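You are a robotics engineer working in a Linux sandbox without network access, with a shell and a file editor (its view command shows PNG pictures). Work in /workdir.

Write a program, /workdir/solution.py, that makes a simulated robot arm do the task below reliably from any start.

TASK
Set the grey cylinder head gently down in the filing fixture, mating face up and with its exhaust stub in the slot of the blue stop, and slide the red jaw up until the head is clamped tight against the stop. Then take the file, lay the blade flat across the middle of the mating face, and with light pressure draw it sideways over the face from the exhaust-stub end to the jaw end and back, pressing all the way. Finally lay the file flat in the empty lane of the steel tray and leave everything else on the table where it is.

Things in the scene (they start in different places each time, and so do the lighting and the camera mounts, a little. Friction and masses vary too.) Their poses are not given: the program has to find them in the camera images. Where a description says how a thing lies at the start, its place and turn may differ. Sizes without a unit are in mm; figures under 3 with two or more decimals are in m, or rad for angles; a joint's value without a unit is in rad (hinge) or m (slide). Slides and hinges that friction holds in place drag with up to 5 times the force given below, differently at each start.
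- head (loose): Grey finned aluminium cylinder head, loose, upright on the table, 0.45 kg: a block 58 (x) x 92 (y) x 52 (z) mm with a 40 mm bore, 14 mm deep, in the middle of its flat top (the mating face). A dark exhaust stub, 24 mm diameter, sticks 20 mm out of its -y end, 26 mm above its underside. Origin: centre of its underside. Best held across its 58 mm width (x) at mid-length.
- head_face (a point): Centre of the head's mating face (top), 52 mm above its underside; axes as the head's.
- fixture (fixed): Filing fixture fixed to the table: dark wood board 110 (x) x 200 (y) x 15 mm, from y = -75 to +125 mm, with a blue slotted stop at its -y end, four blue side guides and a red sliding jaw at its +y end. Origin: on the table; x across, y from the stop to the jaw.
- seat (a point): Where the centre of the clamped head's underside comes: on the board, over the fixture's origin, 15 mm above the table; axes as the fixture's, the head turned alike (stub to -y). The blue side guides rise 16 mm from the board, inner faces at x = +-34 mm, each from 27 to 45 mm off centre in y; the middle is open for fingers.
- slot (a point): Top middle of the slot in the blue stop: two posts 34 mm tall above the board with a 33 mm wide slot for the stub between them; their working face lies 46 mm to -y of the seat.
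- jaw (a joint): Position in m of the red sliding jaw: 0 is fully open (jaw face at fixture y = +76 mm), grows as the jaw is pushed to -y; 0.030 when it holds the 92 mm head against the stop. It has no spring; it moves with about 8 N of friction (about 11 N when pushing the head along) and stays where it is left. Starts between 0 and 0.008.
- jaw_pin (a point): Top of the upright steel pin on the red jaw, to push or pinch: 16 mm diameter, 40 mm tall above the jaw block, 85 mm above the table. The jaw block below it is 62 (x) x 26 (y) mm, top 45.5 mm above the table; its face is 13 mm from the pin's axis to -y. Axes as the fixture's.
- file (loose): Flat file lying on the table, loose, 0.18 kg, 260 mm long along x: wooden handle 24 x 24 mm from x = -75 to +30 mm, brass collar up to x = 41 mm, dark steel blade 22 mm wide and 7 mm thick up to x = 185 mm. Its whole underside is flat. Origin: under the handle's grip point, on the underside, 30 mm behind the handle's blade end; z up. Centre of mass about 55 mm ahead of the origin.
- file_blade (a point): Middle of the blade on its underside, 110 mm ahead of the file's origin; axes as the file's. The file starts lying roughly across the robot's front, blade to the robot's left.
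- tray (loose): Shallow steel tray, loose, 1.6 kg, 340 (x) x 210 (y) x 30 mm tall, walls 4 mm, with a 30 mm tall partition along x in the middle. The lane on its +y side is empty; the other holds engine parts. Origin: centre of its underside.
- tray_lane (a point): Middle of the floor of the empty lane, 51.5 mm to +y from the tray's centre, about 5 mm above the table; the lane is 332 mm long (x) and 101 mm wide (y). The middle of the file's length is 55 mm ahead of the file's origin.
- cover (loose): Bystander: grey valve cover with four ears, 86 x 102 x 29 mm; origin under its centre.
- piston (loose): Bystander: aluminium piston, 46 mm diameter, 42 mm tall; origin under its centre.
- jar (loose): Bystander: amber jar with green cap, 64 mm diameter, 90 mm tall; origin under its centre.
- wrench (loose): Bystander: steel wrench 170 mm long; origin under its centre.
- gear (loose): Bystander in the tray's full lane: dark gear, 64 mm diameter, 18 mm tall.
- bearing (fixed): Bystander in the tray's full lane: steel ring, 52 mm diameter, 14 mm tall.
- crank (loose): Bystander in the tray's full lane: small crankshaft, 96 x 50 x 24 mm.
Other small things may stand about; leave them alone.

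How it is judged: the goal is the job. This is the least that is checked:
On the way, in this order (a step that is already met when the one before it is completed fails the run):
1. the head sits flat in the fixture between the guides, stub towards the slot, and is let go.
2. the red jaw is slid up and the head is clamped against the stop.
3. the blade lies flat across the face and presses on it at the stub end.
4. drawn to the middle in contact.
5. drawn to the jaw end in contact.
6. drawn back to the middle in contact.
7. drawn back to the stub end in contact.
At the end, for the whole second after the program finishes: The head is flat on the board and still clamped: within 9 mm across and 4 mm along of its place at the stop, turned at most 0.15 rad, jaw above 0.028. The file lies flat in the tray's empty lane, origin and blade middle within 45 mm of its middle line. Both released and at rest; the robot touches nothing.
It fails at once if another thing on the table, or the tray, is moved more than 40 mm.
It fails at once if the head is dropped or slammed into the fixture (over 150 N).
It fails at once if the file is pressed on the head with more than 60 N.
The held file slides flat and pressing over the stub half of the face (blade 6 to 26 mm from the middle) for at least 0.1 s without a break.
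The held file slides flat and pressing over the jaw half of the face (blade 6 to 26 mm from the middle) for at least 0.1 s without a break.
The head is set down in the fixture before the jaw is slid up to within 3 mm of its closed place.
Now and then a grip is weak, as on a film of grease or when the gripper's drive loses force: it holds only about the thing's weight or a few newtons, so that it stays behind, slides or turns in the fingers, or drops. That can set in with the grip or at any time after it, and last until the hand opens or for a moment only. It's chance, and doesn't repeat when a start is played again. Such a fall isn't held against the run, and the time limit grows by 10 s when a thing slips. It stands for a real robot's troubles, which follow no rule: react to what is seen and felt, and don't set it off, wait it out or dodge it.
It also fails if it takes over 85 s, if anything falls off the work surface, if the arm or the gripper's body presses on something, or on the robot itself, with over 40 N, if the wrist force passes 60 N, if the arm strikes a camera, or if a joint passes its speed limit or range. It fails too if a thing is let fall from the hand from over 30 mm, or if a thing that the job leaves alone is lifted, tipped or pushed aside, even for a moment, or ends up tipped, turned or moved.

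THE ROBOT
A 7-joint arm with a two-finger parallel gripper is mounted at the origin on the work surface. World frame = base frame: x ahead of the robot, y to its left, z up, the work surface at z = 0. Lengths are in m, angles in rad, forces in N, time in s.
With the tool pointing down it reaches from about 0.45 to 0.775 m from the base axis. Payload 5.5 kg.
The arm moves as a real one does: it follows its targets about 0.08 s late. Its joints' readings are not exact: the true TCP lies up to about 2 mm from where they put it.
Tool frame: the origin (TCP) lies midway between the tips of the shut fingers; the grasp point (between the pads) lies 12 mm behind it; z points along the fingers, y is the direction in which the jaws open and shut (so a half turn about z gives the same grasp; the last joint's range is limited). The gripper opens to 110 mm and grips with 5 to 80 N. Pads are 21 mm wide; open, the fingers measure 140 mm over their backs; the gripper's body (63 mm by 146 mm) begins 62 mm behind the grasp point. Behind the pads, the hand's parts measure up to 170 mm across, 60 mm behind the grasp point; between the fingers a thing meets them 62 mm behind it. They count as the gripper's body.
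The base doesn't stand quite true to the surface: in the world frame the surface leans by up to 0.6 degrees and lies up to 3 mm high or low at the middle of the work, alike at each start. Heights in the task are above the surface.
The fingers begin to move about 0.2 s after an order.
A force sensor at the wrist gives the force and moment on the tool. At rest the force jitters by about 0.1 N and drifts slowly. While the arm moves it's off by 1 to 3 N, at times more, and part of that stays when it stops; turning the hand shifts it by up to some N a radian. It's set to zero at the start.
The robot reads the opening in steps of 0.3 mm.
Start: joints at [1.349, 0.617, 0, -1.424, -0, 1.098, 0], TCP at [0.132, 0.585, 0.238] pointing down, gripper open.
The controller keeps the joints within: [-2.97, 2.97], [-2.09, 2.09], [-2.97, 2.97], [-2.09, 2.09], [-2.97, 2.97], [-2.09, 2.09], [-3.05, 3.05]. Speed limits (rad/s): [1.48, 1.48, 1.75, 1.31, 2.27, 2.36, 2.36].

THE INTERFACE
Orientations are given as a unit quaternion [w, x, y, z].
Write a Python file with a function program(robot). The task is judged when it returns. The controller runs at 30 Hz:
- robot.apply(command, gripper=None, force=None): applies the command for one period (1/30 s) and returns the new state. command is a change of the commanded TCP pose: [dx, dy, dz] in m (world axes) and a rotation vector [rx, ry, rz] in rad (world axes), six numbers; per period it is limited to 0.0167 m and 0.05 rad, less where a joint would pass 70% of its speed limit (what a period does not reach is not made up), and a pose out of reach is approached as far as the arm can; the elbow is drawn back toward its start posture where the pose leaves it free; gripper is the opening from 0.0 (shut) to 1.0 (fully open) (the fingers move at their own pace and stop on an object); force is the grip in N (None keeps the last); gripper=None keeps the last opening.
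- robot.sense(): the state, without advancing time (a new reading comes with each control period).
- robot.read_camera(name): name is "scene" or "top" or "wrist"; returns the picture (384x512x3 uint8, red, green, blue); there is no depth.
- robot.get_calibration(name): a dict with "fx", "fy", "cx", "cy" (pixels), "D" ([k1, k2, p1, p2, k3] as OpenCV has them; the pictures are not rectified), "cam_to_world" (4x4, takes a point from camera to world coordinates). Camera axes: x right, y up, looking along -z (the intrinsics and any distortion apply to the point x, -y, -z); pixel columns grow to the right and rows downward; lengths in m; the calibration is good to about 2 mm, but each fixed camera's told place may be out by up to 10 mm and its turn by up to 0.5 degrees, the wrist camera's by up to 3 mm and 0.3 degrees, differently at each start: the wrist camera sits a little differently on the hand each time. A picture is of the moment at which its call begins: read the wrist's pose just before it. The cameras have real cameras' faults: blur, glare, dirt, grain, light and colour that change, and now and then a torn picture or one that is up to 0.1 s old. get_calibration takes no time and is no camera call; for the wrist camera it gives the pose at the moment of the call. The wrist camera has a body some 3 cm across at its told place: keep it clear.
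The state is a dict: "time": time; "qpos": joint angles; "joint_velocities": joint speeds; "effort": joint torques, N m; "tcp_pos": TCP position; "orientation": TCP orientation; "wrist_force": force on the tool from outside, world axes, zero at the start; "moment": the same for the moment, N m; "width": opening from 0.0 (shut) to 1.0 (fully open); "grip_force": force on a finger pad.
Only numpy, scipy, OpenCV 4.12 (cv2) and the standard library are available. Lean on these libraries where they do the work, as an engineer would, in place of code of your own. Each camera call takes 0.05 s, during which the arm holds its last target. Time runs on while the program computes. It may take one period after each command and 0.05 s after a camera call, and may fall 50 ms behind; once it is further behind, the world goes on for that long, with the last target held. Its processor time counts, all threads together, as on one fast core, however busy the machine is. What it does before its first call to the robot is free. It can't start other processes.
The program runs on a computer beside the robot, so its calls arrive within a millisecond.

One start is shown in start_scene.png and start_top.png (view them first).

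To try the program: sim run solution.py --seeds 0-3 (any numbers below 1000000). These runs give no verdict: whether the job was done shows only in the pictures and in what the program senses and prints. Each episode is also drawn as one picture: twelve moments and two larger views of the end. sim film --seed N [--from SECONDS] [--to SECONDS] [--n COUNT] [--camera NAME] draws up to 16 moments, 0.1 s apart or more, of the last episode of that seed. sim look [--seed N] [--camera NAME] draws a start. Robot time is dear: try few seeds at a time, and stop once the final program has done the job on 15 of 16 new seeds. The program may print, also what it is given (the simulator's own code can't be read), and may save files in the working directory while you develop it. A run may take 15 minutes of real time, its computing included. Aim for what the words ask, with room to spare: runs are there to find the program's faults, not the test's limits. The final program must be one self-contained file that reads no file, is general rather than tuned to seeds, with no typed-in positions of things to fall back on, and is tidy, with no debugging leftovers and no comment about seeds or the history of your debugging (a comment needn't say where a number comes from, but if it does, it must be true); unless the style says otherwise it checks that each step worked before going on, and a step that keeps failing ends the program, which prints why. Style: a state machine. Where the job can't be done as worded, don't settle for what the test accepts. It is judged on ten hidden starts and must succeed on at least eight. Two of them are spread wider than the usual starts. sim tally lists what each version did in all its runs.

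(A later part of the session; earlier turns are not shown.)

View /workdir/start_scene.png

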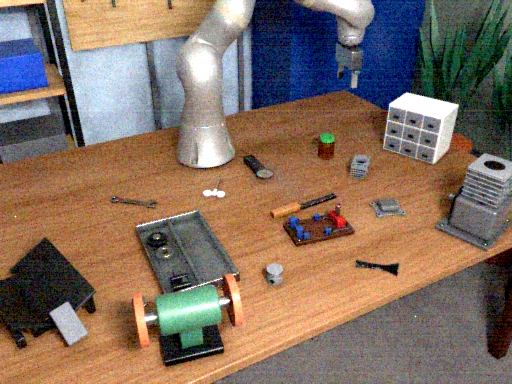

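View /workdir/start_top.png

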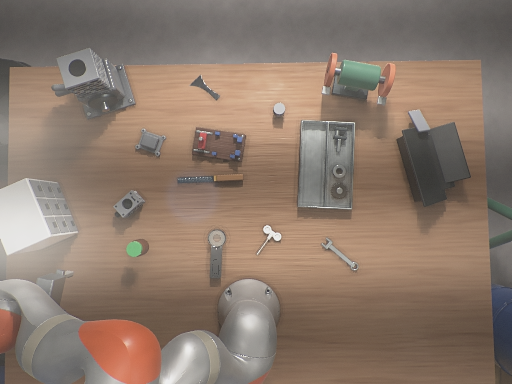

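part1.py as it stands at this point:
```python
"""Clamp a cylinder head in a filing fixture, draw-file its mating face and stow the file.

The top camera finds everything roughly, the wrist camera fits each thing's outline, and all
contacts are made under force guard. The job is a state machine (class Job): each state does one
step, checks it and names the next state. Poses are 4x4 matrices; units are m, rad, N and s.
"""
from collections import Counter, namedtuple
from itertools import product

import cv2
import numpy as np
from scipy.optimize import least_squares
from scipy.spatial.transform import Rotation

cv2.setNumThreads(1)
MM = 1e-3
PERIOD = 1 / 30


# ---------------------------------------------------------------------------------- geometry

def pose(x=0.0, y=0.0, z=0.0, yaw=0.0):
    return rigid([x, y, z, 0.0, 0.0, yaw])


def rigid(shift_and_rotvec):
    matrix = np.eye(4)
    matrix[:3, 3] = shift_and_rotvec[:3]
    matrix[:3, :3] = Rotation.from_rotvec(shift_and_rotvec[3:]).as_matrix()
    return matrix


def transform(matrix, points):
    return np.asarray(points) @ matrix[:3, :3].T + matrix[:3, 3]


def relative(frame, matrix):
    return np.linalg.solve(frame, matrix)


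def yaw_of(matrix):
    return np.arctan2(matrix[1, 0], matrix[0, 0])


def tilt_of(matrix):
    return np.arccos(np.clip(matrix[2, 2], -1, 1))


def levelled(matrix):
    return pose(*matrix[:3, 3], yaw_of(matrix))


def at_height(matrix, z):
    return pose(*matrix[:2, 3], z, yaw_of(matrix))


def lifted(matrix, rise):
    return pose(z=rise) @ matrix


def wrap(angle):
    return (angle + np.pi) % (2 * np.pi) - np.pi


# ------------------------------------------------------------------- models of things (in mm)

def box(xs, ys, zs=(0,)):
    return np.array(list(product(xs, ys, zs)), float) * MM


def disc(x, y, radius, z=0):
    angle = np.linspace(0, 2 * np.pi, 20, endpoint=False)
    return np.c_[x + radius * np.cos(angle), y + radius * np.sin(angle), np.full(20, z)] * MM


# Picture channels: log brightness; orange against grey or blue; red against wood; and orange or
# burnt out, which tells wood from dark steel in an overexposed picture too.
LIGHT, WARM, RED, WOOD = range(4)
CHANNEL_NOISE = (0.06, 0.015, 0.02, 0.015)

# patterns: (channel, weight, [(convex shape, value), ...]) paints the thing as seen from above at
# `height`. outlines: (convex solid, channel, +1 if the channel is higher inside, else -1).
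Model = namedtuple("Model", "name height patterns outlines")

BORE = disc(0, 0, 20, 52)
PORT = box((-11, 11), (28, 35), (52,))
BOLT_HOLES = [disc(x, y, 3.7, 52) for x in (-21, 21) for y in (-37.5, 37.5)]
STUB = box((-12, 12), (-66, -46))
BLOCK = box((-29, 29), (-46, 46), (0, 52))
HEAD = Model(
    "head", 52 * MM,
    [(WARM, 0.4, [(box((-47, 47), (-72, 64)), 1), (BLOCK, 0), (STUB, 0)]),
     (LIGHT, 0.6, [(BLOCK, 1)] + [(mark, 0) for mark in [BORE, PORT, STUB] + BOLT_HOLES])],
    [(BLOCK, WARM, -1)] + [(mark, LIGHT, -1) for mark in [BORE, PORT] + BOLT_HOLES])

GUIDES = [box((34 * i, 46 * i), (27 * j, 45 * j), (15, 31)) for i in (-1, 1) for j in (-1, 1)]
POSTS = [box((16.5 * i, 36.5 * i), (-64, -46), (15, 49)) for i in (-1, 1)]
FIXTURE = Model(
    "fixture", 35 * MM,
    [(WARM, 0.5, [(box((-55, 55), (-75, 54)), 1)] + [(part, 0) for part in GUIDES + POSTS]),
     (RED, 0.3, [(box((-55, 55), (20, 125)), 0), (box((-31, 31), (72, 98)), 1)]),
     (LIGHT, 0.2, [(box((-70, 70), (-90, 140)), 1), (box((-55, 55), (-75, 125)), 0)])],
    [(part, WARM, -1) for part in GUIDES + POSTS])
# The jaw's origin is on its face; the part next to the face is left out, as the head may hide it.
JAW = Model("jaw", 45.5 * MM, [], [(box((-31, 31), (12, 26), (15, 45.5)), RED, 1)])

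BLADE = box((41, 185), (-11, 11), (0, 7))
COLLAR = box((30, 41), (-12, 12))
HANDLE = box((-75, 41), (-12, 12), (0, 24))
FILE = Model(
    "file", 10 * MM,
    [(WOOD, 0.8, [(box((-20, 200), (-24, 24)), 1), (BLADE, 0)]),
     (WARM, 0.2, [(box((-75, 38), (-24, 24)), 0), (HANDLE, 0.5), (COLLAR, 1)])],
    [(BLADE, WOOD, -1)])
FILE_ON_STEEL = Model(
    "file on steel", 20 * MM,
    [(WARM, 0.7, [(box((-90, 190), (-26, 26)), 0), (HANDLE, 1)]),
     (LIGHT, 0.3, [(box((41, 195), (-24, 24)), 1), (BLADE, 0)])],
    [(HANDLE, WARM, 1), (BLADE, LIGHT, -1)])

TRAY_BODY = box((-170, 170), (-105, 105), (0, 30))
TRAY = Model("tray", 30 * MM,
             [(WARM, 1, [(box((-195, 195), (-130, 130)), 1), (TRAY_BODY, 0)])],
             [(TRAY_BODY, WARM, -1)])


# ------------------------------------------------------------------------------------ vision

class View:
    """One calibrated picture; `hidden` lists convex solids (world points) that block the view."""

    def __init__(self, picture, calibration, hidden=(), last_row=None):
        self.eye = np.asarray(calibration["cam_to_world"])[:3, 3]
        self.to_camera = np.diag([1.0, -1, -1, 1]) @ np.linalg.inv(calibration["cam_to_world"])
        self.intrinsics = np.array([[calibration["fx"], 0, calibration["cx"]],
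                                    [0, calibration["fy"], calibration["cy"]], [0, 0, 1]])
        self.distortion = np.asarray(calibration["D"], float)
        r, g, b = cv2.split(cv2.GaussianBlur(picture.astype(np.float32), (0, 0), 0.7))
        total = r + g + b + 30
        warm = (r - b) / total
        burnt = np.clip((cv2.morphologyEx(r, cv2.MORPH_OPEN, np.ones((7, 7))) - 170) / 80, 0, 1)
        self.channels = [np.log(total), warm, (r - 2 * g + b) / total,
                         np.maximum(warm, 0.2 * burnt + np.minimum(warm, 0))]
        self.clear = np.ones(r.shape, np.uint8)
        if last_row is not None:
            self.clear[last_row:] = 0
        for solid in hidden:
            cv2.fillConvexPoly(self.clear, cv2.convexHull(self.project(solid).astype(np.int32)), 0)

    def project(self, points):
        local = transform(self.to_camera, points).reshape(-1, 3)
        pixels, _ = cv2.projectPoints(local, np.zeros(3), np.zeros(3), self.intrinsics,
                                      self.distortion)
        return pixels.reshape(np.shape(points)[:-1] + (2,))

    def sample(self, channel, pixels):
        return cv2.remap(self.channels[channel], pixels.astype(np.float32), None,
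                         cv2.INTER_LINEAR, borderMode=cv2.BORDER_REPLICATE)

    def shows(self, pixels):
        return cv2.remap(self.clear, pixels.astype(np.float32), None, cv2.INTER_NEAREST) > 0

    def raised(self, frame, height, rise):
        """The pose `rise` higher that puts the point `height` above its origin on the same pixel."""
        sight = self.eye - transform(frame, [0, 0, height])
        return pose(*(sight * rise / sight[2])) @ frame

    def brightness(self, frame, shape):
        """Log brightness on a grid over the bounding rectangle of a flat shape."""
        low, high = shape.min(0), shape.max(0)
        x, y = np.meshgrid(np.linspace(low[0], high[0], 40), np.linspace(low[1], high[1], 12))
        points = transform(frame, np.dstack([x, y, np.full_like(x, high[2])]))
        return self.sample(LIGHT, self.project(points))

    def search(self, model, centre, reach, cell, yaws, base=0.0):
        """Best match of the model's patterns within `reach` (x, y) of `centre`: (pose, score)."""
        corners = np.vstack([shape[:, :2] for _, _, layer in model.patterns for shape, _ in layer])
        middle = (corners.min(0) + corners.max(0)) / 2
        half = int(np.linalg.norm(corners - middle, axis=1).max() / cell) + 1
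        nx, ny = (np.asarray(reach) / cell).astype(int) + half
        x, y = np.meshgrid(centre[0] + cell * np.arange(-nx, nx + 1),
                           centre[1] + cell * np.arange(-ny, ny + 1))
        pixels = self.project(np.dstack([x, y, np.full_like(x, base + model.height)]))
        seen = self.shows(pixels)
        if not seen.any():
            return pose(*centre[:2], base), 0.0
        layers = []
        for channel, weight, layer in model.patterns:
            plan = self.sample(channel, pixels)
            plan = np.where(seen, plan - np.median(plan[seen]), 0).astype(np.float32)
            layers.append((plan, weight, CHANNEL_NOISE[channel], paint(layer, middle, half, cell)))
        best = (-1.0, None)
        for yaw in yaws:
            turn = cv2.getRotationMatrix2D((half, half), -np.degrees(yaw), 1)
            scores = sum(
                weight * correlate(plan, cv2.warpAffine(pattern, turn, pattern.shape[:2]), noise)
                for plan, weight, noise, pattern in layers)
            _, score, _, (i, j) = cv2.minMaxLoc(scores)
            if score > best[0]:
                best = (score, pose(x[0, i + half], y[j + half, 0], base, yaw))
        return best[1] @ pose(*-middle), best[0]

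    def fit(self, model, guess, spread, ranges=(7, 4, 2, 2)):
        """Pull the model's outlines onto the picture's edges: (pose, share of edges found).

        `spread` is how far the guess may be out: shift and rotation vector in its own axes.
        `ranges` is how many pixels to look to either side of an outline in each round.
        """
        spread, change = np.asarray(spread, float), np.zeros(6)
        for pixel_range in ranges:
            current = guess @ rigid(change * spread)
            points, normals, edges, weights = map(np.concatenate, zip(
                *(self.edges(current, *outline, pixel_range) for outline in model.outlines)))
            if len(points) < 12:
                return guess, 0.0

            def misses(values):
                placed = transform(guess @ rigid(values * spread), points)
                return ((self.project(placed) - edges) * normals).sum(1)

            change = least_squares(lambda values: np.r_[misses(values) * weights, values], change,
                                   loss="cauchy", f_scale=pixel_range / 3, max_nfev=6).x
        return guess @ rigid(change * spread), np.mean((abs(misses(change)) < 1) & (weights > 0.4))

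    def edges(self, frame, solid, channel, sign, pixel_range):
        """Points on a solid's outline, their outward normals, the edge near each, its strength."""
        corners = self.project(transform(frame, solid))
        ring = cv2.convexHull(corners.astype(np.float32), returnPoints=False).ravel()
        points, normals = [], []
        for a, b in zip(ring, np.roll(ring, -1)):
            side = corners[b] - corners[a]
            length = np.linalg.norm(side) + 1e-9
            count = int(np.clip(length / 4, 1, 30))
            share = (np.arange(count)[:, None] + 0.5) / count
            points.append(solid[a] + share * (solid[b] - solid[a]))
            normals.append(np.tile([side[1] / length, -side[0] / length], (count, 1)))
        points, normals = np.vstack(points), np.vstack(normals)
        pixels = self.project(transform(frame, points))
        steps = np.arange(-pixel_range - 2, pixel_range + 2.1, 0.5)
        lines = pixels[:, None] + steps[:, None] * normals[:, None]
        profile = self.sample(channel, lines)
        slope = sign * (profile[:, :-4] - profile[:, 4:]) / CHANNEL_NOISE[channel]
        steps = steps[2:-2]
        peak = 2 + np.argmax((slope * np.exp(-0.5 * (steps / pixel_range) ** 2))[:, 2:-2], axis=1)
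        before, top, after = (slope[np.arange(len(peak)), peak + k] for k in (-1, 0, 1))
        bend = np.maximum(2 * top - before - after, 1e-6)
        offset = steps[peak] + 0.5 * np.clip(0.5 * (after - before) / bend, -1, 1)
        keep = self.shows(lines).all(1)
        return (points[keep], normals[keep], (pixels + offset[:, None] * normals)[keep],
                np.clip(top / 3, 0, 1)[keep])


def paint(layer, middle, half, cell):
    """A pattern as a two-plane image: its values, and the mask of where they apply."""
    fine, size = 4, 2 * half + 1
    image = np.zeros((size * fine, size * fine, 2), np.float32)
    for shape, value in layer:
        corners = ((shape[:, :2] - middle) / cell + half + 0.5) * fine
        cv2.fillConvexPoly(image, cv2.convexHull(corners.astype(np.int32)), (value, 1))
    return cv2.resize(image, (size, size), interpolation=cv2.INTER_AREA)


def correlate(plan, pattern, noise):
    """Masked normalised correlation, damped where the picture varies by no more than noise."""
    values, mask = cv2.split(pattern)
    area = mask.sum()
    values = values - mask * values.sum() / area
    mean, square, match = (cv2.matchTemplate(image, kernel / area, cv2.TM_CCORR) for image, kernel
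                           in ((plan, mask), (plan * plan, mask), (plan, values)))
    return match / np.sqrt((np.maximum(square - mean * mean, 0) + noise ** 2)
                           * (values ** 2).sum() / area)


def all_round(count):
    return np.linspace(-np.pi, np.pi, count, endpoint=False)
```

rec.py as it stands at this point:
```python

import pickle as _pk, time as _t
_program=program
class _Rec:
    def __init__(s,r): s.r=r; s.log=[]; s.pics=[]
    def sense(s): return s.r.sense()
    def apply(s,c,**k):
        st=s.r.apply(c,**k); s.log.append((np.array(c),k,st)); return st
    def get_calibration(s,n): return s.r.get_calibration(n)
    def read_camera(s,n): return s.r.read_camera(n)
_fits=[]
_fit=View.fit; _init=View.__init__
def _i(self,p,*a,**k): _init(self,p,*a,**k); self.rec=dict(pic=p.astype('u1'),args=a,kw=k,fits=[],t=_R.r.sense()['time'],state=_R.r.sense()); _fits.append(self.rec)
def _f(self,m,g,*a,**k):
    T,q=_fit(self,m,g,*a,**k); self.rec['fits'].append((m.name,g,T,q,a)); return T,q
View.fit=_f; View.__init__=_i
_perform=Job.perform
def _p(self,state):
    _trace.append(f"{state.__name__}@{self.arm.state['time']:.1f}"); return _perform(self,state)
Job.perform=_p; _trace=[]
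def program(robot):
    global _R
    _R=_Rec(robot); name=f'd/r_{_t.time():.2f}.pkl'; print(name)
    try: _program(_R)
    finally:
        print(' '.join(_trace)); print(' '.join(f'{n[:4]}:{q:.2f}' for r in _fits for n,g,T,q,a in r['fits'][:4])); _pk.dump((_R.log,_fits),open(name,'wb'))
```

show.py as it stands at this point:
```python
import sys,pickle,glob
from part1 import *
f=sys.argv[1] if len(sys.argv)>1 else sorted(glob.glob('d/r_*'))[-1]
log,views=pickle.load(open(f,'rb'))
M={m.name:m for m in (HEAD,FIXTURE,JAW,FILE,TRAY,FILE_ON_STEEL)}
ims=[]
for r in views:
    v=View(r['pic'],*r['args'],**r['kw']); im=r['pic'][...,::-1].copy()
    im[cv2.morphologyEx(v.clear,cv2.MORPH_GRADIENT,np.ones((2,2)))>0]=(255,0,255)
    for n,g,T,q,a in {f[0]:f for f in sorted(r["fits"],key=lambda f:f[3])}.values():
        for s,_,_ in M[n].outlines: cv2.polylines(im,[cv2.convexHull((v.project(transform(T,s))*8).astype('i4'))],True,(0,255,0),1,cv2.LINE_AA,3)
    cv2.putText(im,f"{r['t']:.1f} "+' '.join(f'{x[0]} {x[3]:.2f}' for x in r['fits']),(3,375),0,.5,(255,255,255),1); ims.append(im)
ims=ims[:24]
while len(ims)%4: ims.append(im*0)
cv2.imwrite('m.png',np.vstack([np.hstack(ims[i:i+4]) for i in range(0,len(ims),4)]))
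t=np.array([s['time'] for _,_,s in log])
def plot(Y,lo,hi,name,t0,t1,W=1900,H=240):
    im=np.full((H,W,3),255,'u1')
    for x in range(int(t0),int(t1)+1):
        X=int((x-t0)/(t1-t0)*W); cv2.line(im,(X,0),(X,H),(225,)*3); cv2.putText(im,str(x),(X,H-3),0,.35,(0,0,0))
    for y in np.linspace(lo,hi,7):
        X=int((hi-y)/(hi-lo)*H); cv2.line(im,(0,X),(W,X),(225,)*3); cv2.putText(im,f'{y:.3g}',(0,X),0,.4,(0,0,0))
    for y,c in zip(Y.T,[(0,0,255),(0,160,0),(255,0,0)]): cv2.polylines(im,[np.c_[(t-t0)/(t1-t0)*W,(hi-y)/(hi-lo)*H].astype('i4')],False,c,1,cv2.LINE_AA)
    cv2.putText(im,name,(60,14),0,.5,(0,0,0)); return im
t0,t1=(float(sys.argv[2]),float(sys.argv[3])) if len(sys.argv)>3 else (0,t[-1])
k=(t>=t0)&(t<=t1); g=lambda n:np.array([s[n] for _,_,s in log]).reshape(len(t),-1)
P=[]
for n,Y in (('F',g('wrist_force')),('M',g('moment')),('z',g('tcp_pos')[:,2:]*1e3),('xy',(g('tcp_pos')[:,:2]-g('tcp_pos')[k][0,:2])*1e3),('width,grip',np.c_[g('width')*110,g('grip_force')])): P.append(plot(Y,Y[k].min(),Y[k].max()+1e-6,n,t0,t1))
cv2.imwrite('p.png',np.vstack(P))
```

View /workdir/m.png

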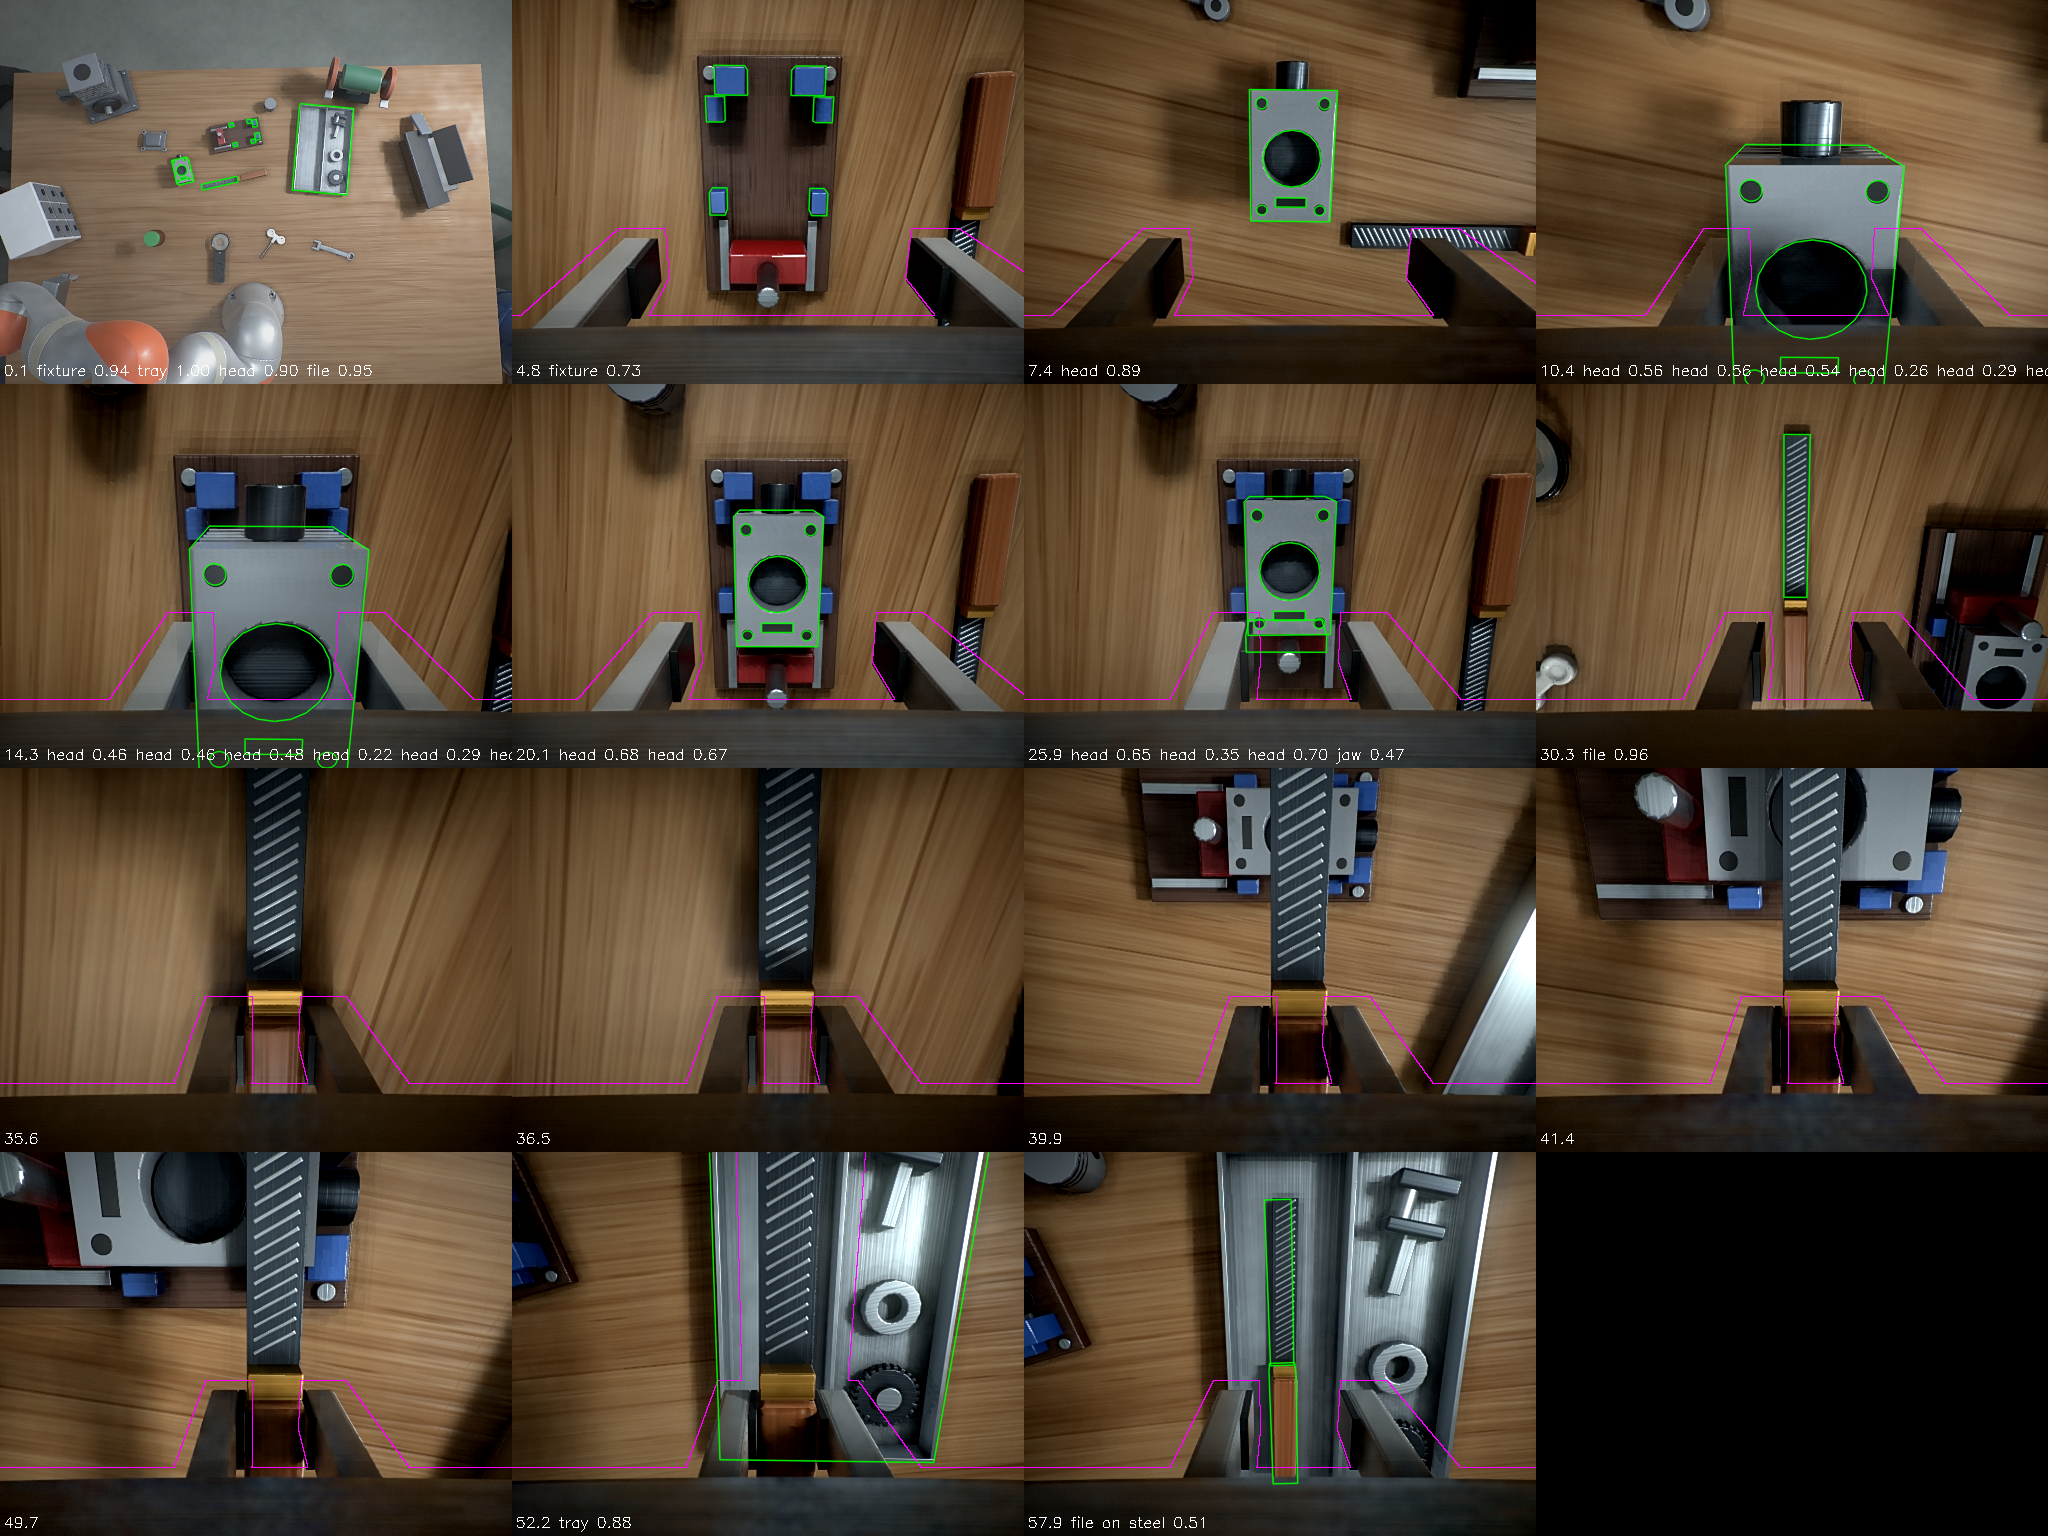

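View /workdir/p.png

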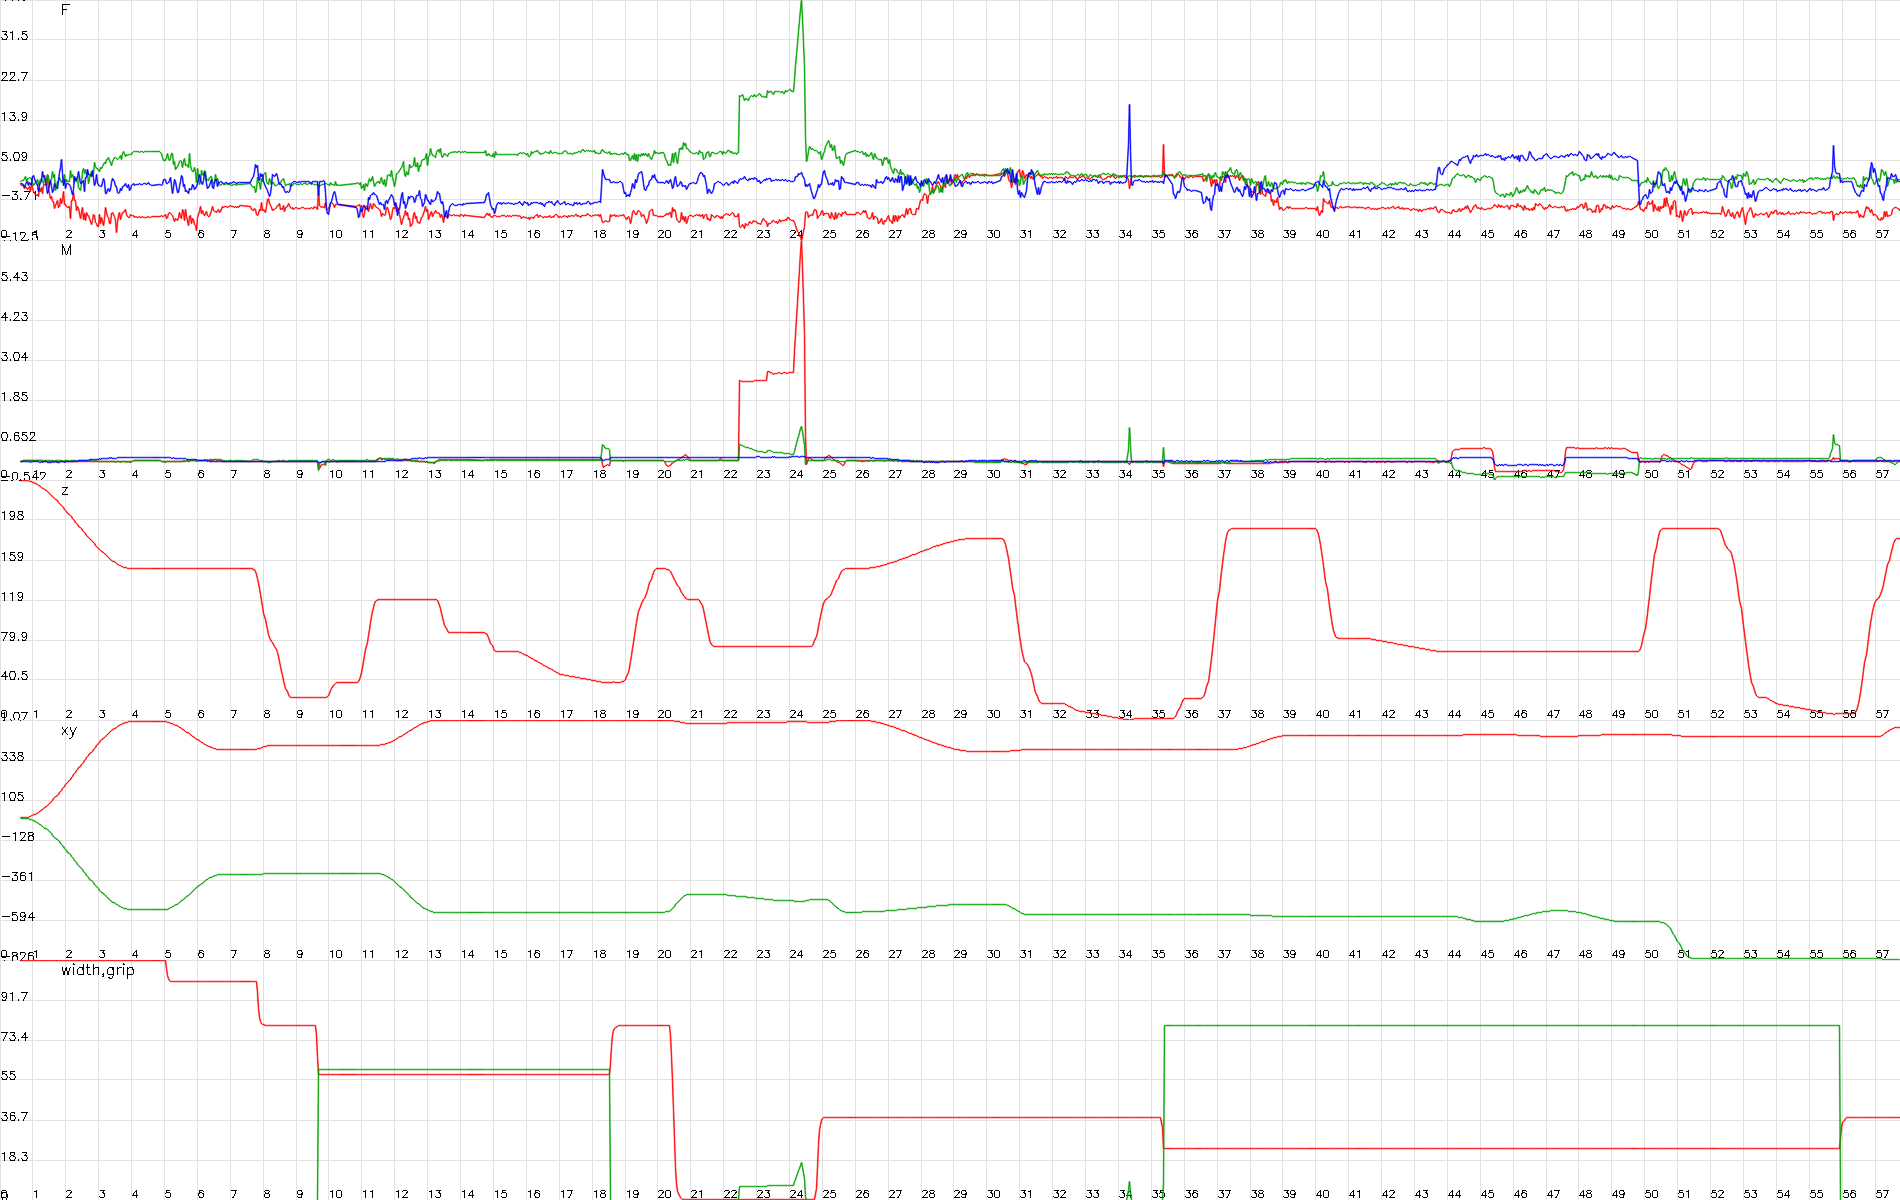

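```bash
cd /workdir; python3 - <<'E'
s=open('part1.py').read()
s=s.replace('''    [(BLOCK, WARM, -1)] + [(mark, LIGHT, -1) for mark in [BORE, PORT] + BOLT_HOLES])
''','''    [(BLOCK, WARM, -1)] + FACE.outlines)
''').replace('''HEAD = Model(''','''FACE = Model("face", 52 * MM, [], [(mark, LIGHT, -1) for mark in [BORE, PORT] + BOLT_HOLES])
HEAD = Model(''').replace("[(HANDLE, WARM, 1), (BLADE, LIGHT, -1)])","[(HANDLE, WARM, 1)])")
open('part1.py','w').write(s)
s=open('rec.py').read()
s=s.replace("name=f'd/r_{_t.time():.2f}.pkl'","name=f'd/r_{_t.time():.0f}_{int(robot.get_calibration(\"top\")[\"cam_to_world\"][0,3]*1e6)}.pkl'")
open('rec.py','w').write(s)
E
sed -i 's/(HEAD,FIXTURE/(FACE,HEAD,FIXTURE/' show.py
cat > t.py <<'E'
from part1 import *
import pickle,glob
np.set_printoptions(precision=1,suppress=True,linewidth=200)
for f in sorted(glob.glob('d/r_*')):
  log,views=pickle.load(open(f,'rb'))
  for r in views[1:]:
    v=View(r['pic'],*r['args'])
    for n,g,T,q,a in r['fits'][:1]:
        m={'head':FACE,'file on steel':FILE_ON_STEEL}.get(n)
        if m:
            T2,q2=v.fit(m,g,*a); d=relative(T,T2)
            print(round(r['t'],1),n,round(q,2),round(q2,2),d[:3,3]*1e3,Rotation.from_matrix(d[:3,:3]).as_rotvec()*1e3,'wrong',[round(v.fit(m,g@rigid(x),*a)[1],2) for x in ([0,0,-.008,0,0,0],[0,0,-.02,0,0,0],[0,.008,0,0,0,0],[0,.02,0,0,0,0],[0,0,0,.3,0,0],[0,0,0,0,0,3.14])])
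E
python3 t.py
```

```text
7.3 head 0.88 0.89 [ 0.1 -0.4 -2.4] [ 0. -0.  1.] wrong [np.float64(0.89), np.float64(0.89), np.float64(0.08), np.float64(0.23), np.float64(0.19), np.float64(0.78)]
11.0 head 0.76 0.66 [ 0.1  1.9 -1.3] [37.9  0.1  3.9] wrong [np.float64(0.61), np.float64(0.46), np.float64(0.13), np.float64(0.13), np.float64(0.3), np.float64(0.64)]
14.3 head 0.72 0.65 [ 0.1  0.8 -1.2] [19.7 -0.1  2.5] wrong [np.float64(0.62), np.float64(0.43), np.float64(0.17), np.float64(0.14), np.float64(0.21), np.float64(0.8)]
17.9 head 0.72 0.88 [-0.3 -0.1 -1.4] [ 5.5  8.2 -1.3] wrong [np.float64(0.91), np.float64(0.64), np.float64(0.79), np.float64(0.29), np.float64(0.14), np.float64(0.8)]
23.7 head 0.56 0.86 [-1.1  2.4  1. ] [44.2 21.8  0.3] wrong [np.float64(0.86), np.float64(0.64), np.float64(0.22), np.float64(0.19), np.float64(0.18), np.float64(0.8)]
7.4 head 0.89 0.97 [-0.1  0.6 -2.9] [ 0.  0. -0.] wrong [np.float64(0.97), np.float64(0.97), np.float64(0.11), np.float64(0.1), np.float64(0.21), np.float64(0.83)]
10.4 head 0.56 0.8 [-0.4 -4.7 -3. ] [-91.   -0.3  13.3] wrong [np.float64(0.77), np.float64(0.48), np.float64(0.23), np.float64(0.37), np.float64(0.24), np.float64(0.55)]
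14.3 head 0.46 0.59 [-0.3 -4.9 -2.8] [-97.1  -0.3   6. ] wrong [np.float64(0.59), np.float64(0.45), np.float64(0.24), np.float64(0.22), np.float64(0.27), np.float64(0.41)]
20.1 head 0.68 0.93 [-0.   0.3 -1. ] [ 0.   0.  -0.8] wrong [np.float64(0.93), np.float64(0.93), np.float64(0.93), np.float64(0.24), np.float64(0.19), np.float64(0.86)]
25.9 head 0.65 0.88 [-0.1  0.3 -1.8] [0.  0.  0.6] wrong [np.float64(0.89), np.float64(0.88), np.float64(0.24), np.float64(0.27), np.float64(0.2), np.float64(0.82)]
57.9 file on steel 0.51 0.89 [ 0.1 -0.6  0. ] [  0.    0.  -26.5] wrong [np.float64(0.73), np.float64(0.75), np.float64(0.82), np.float64(0.67), np.float64(0.53), np.float64(0.4)]
```

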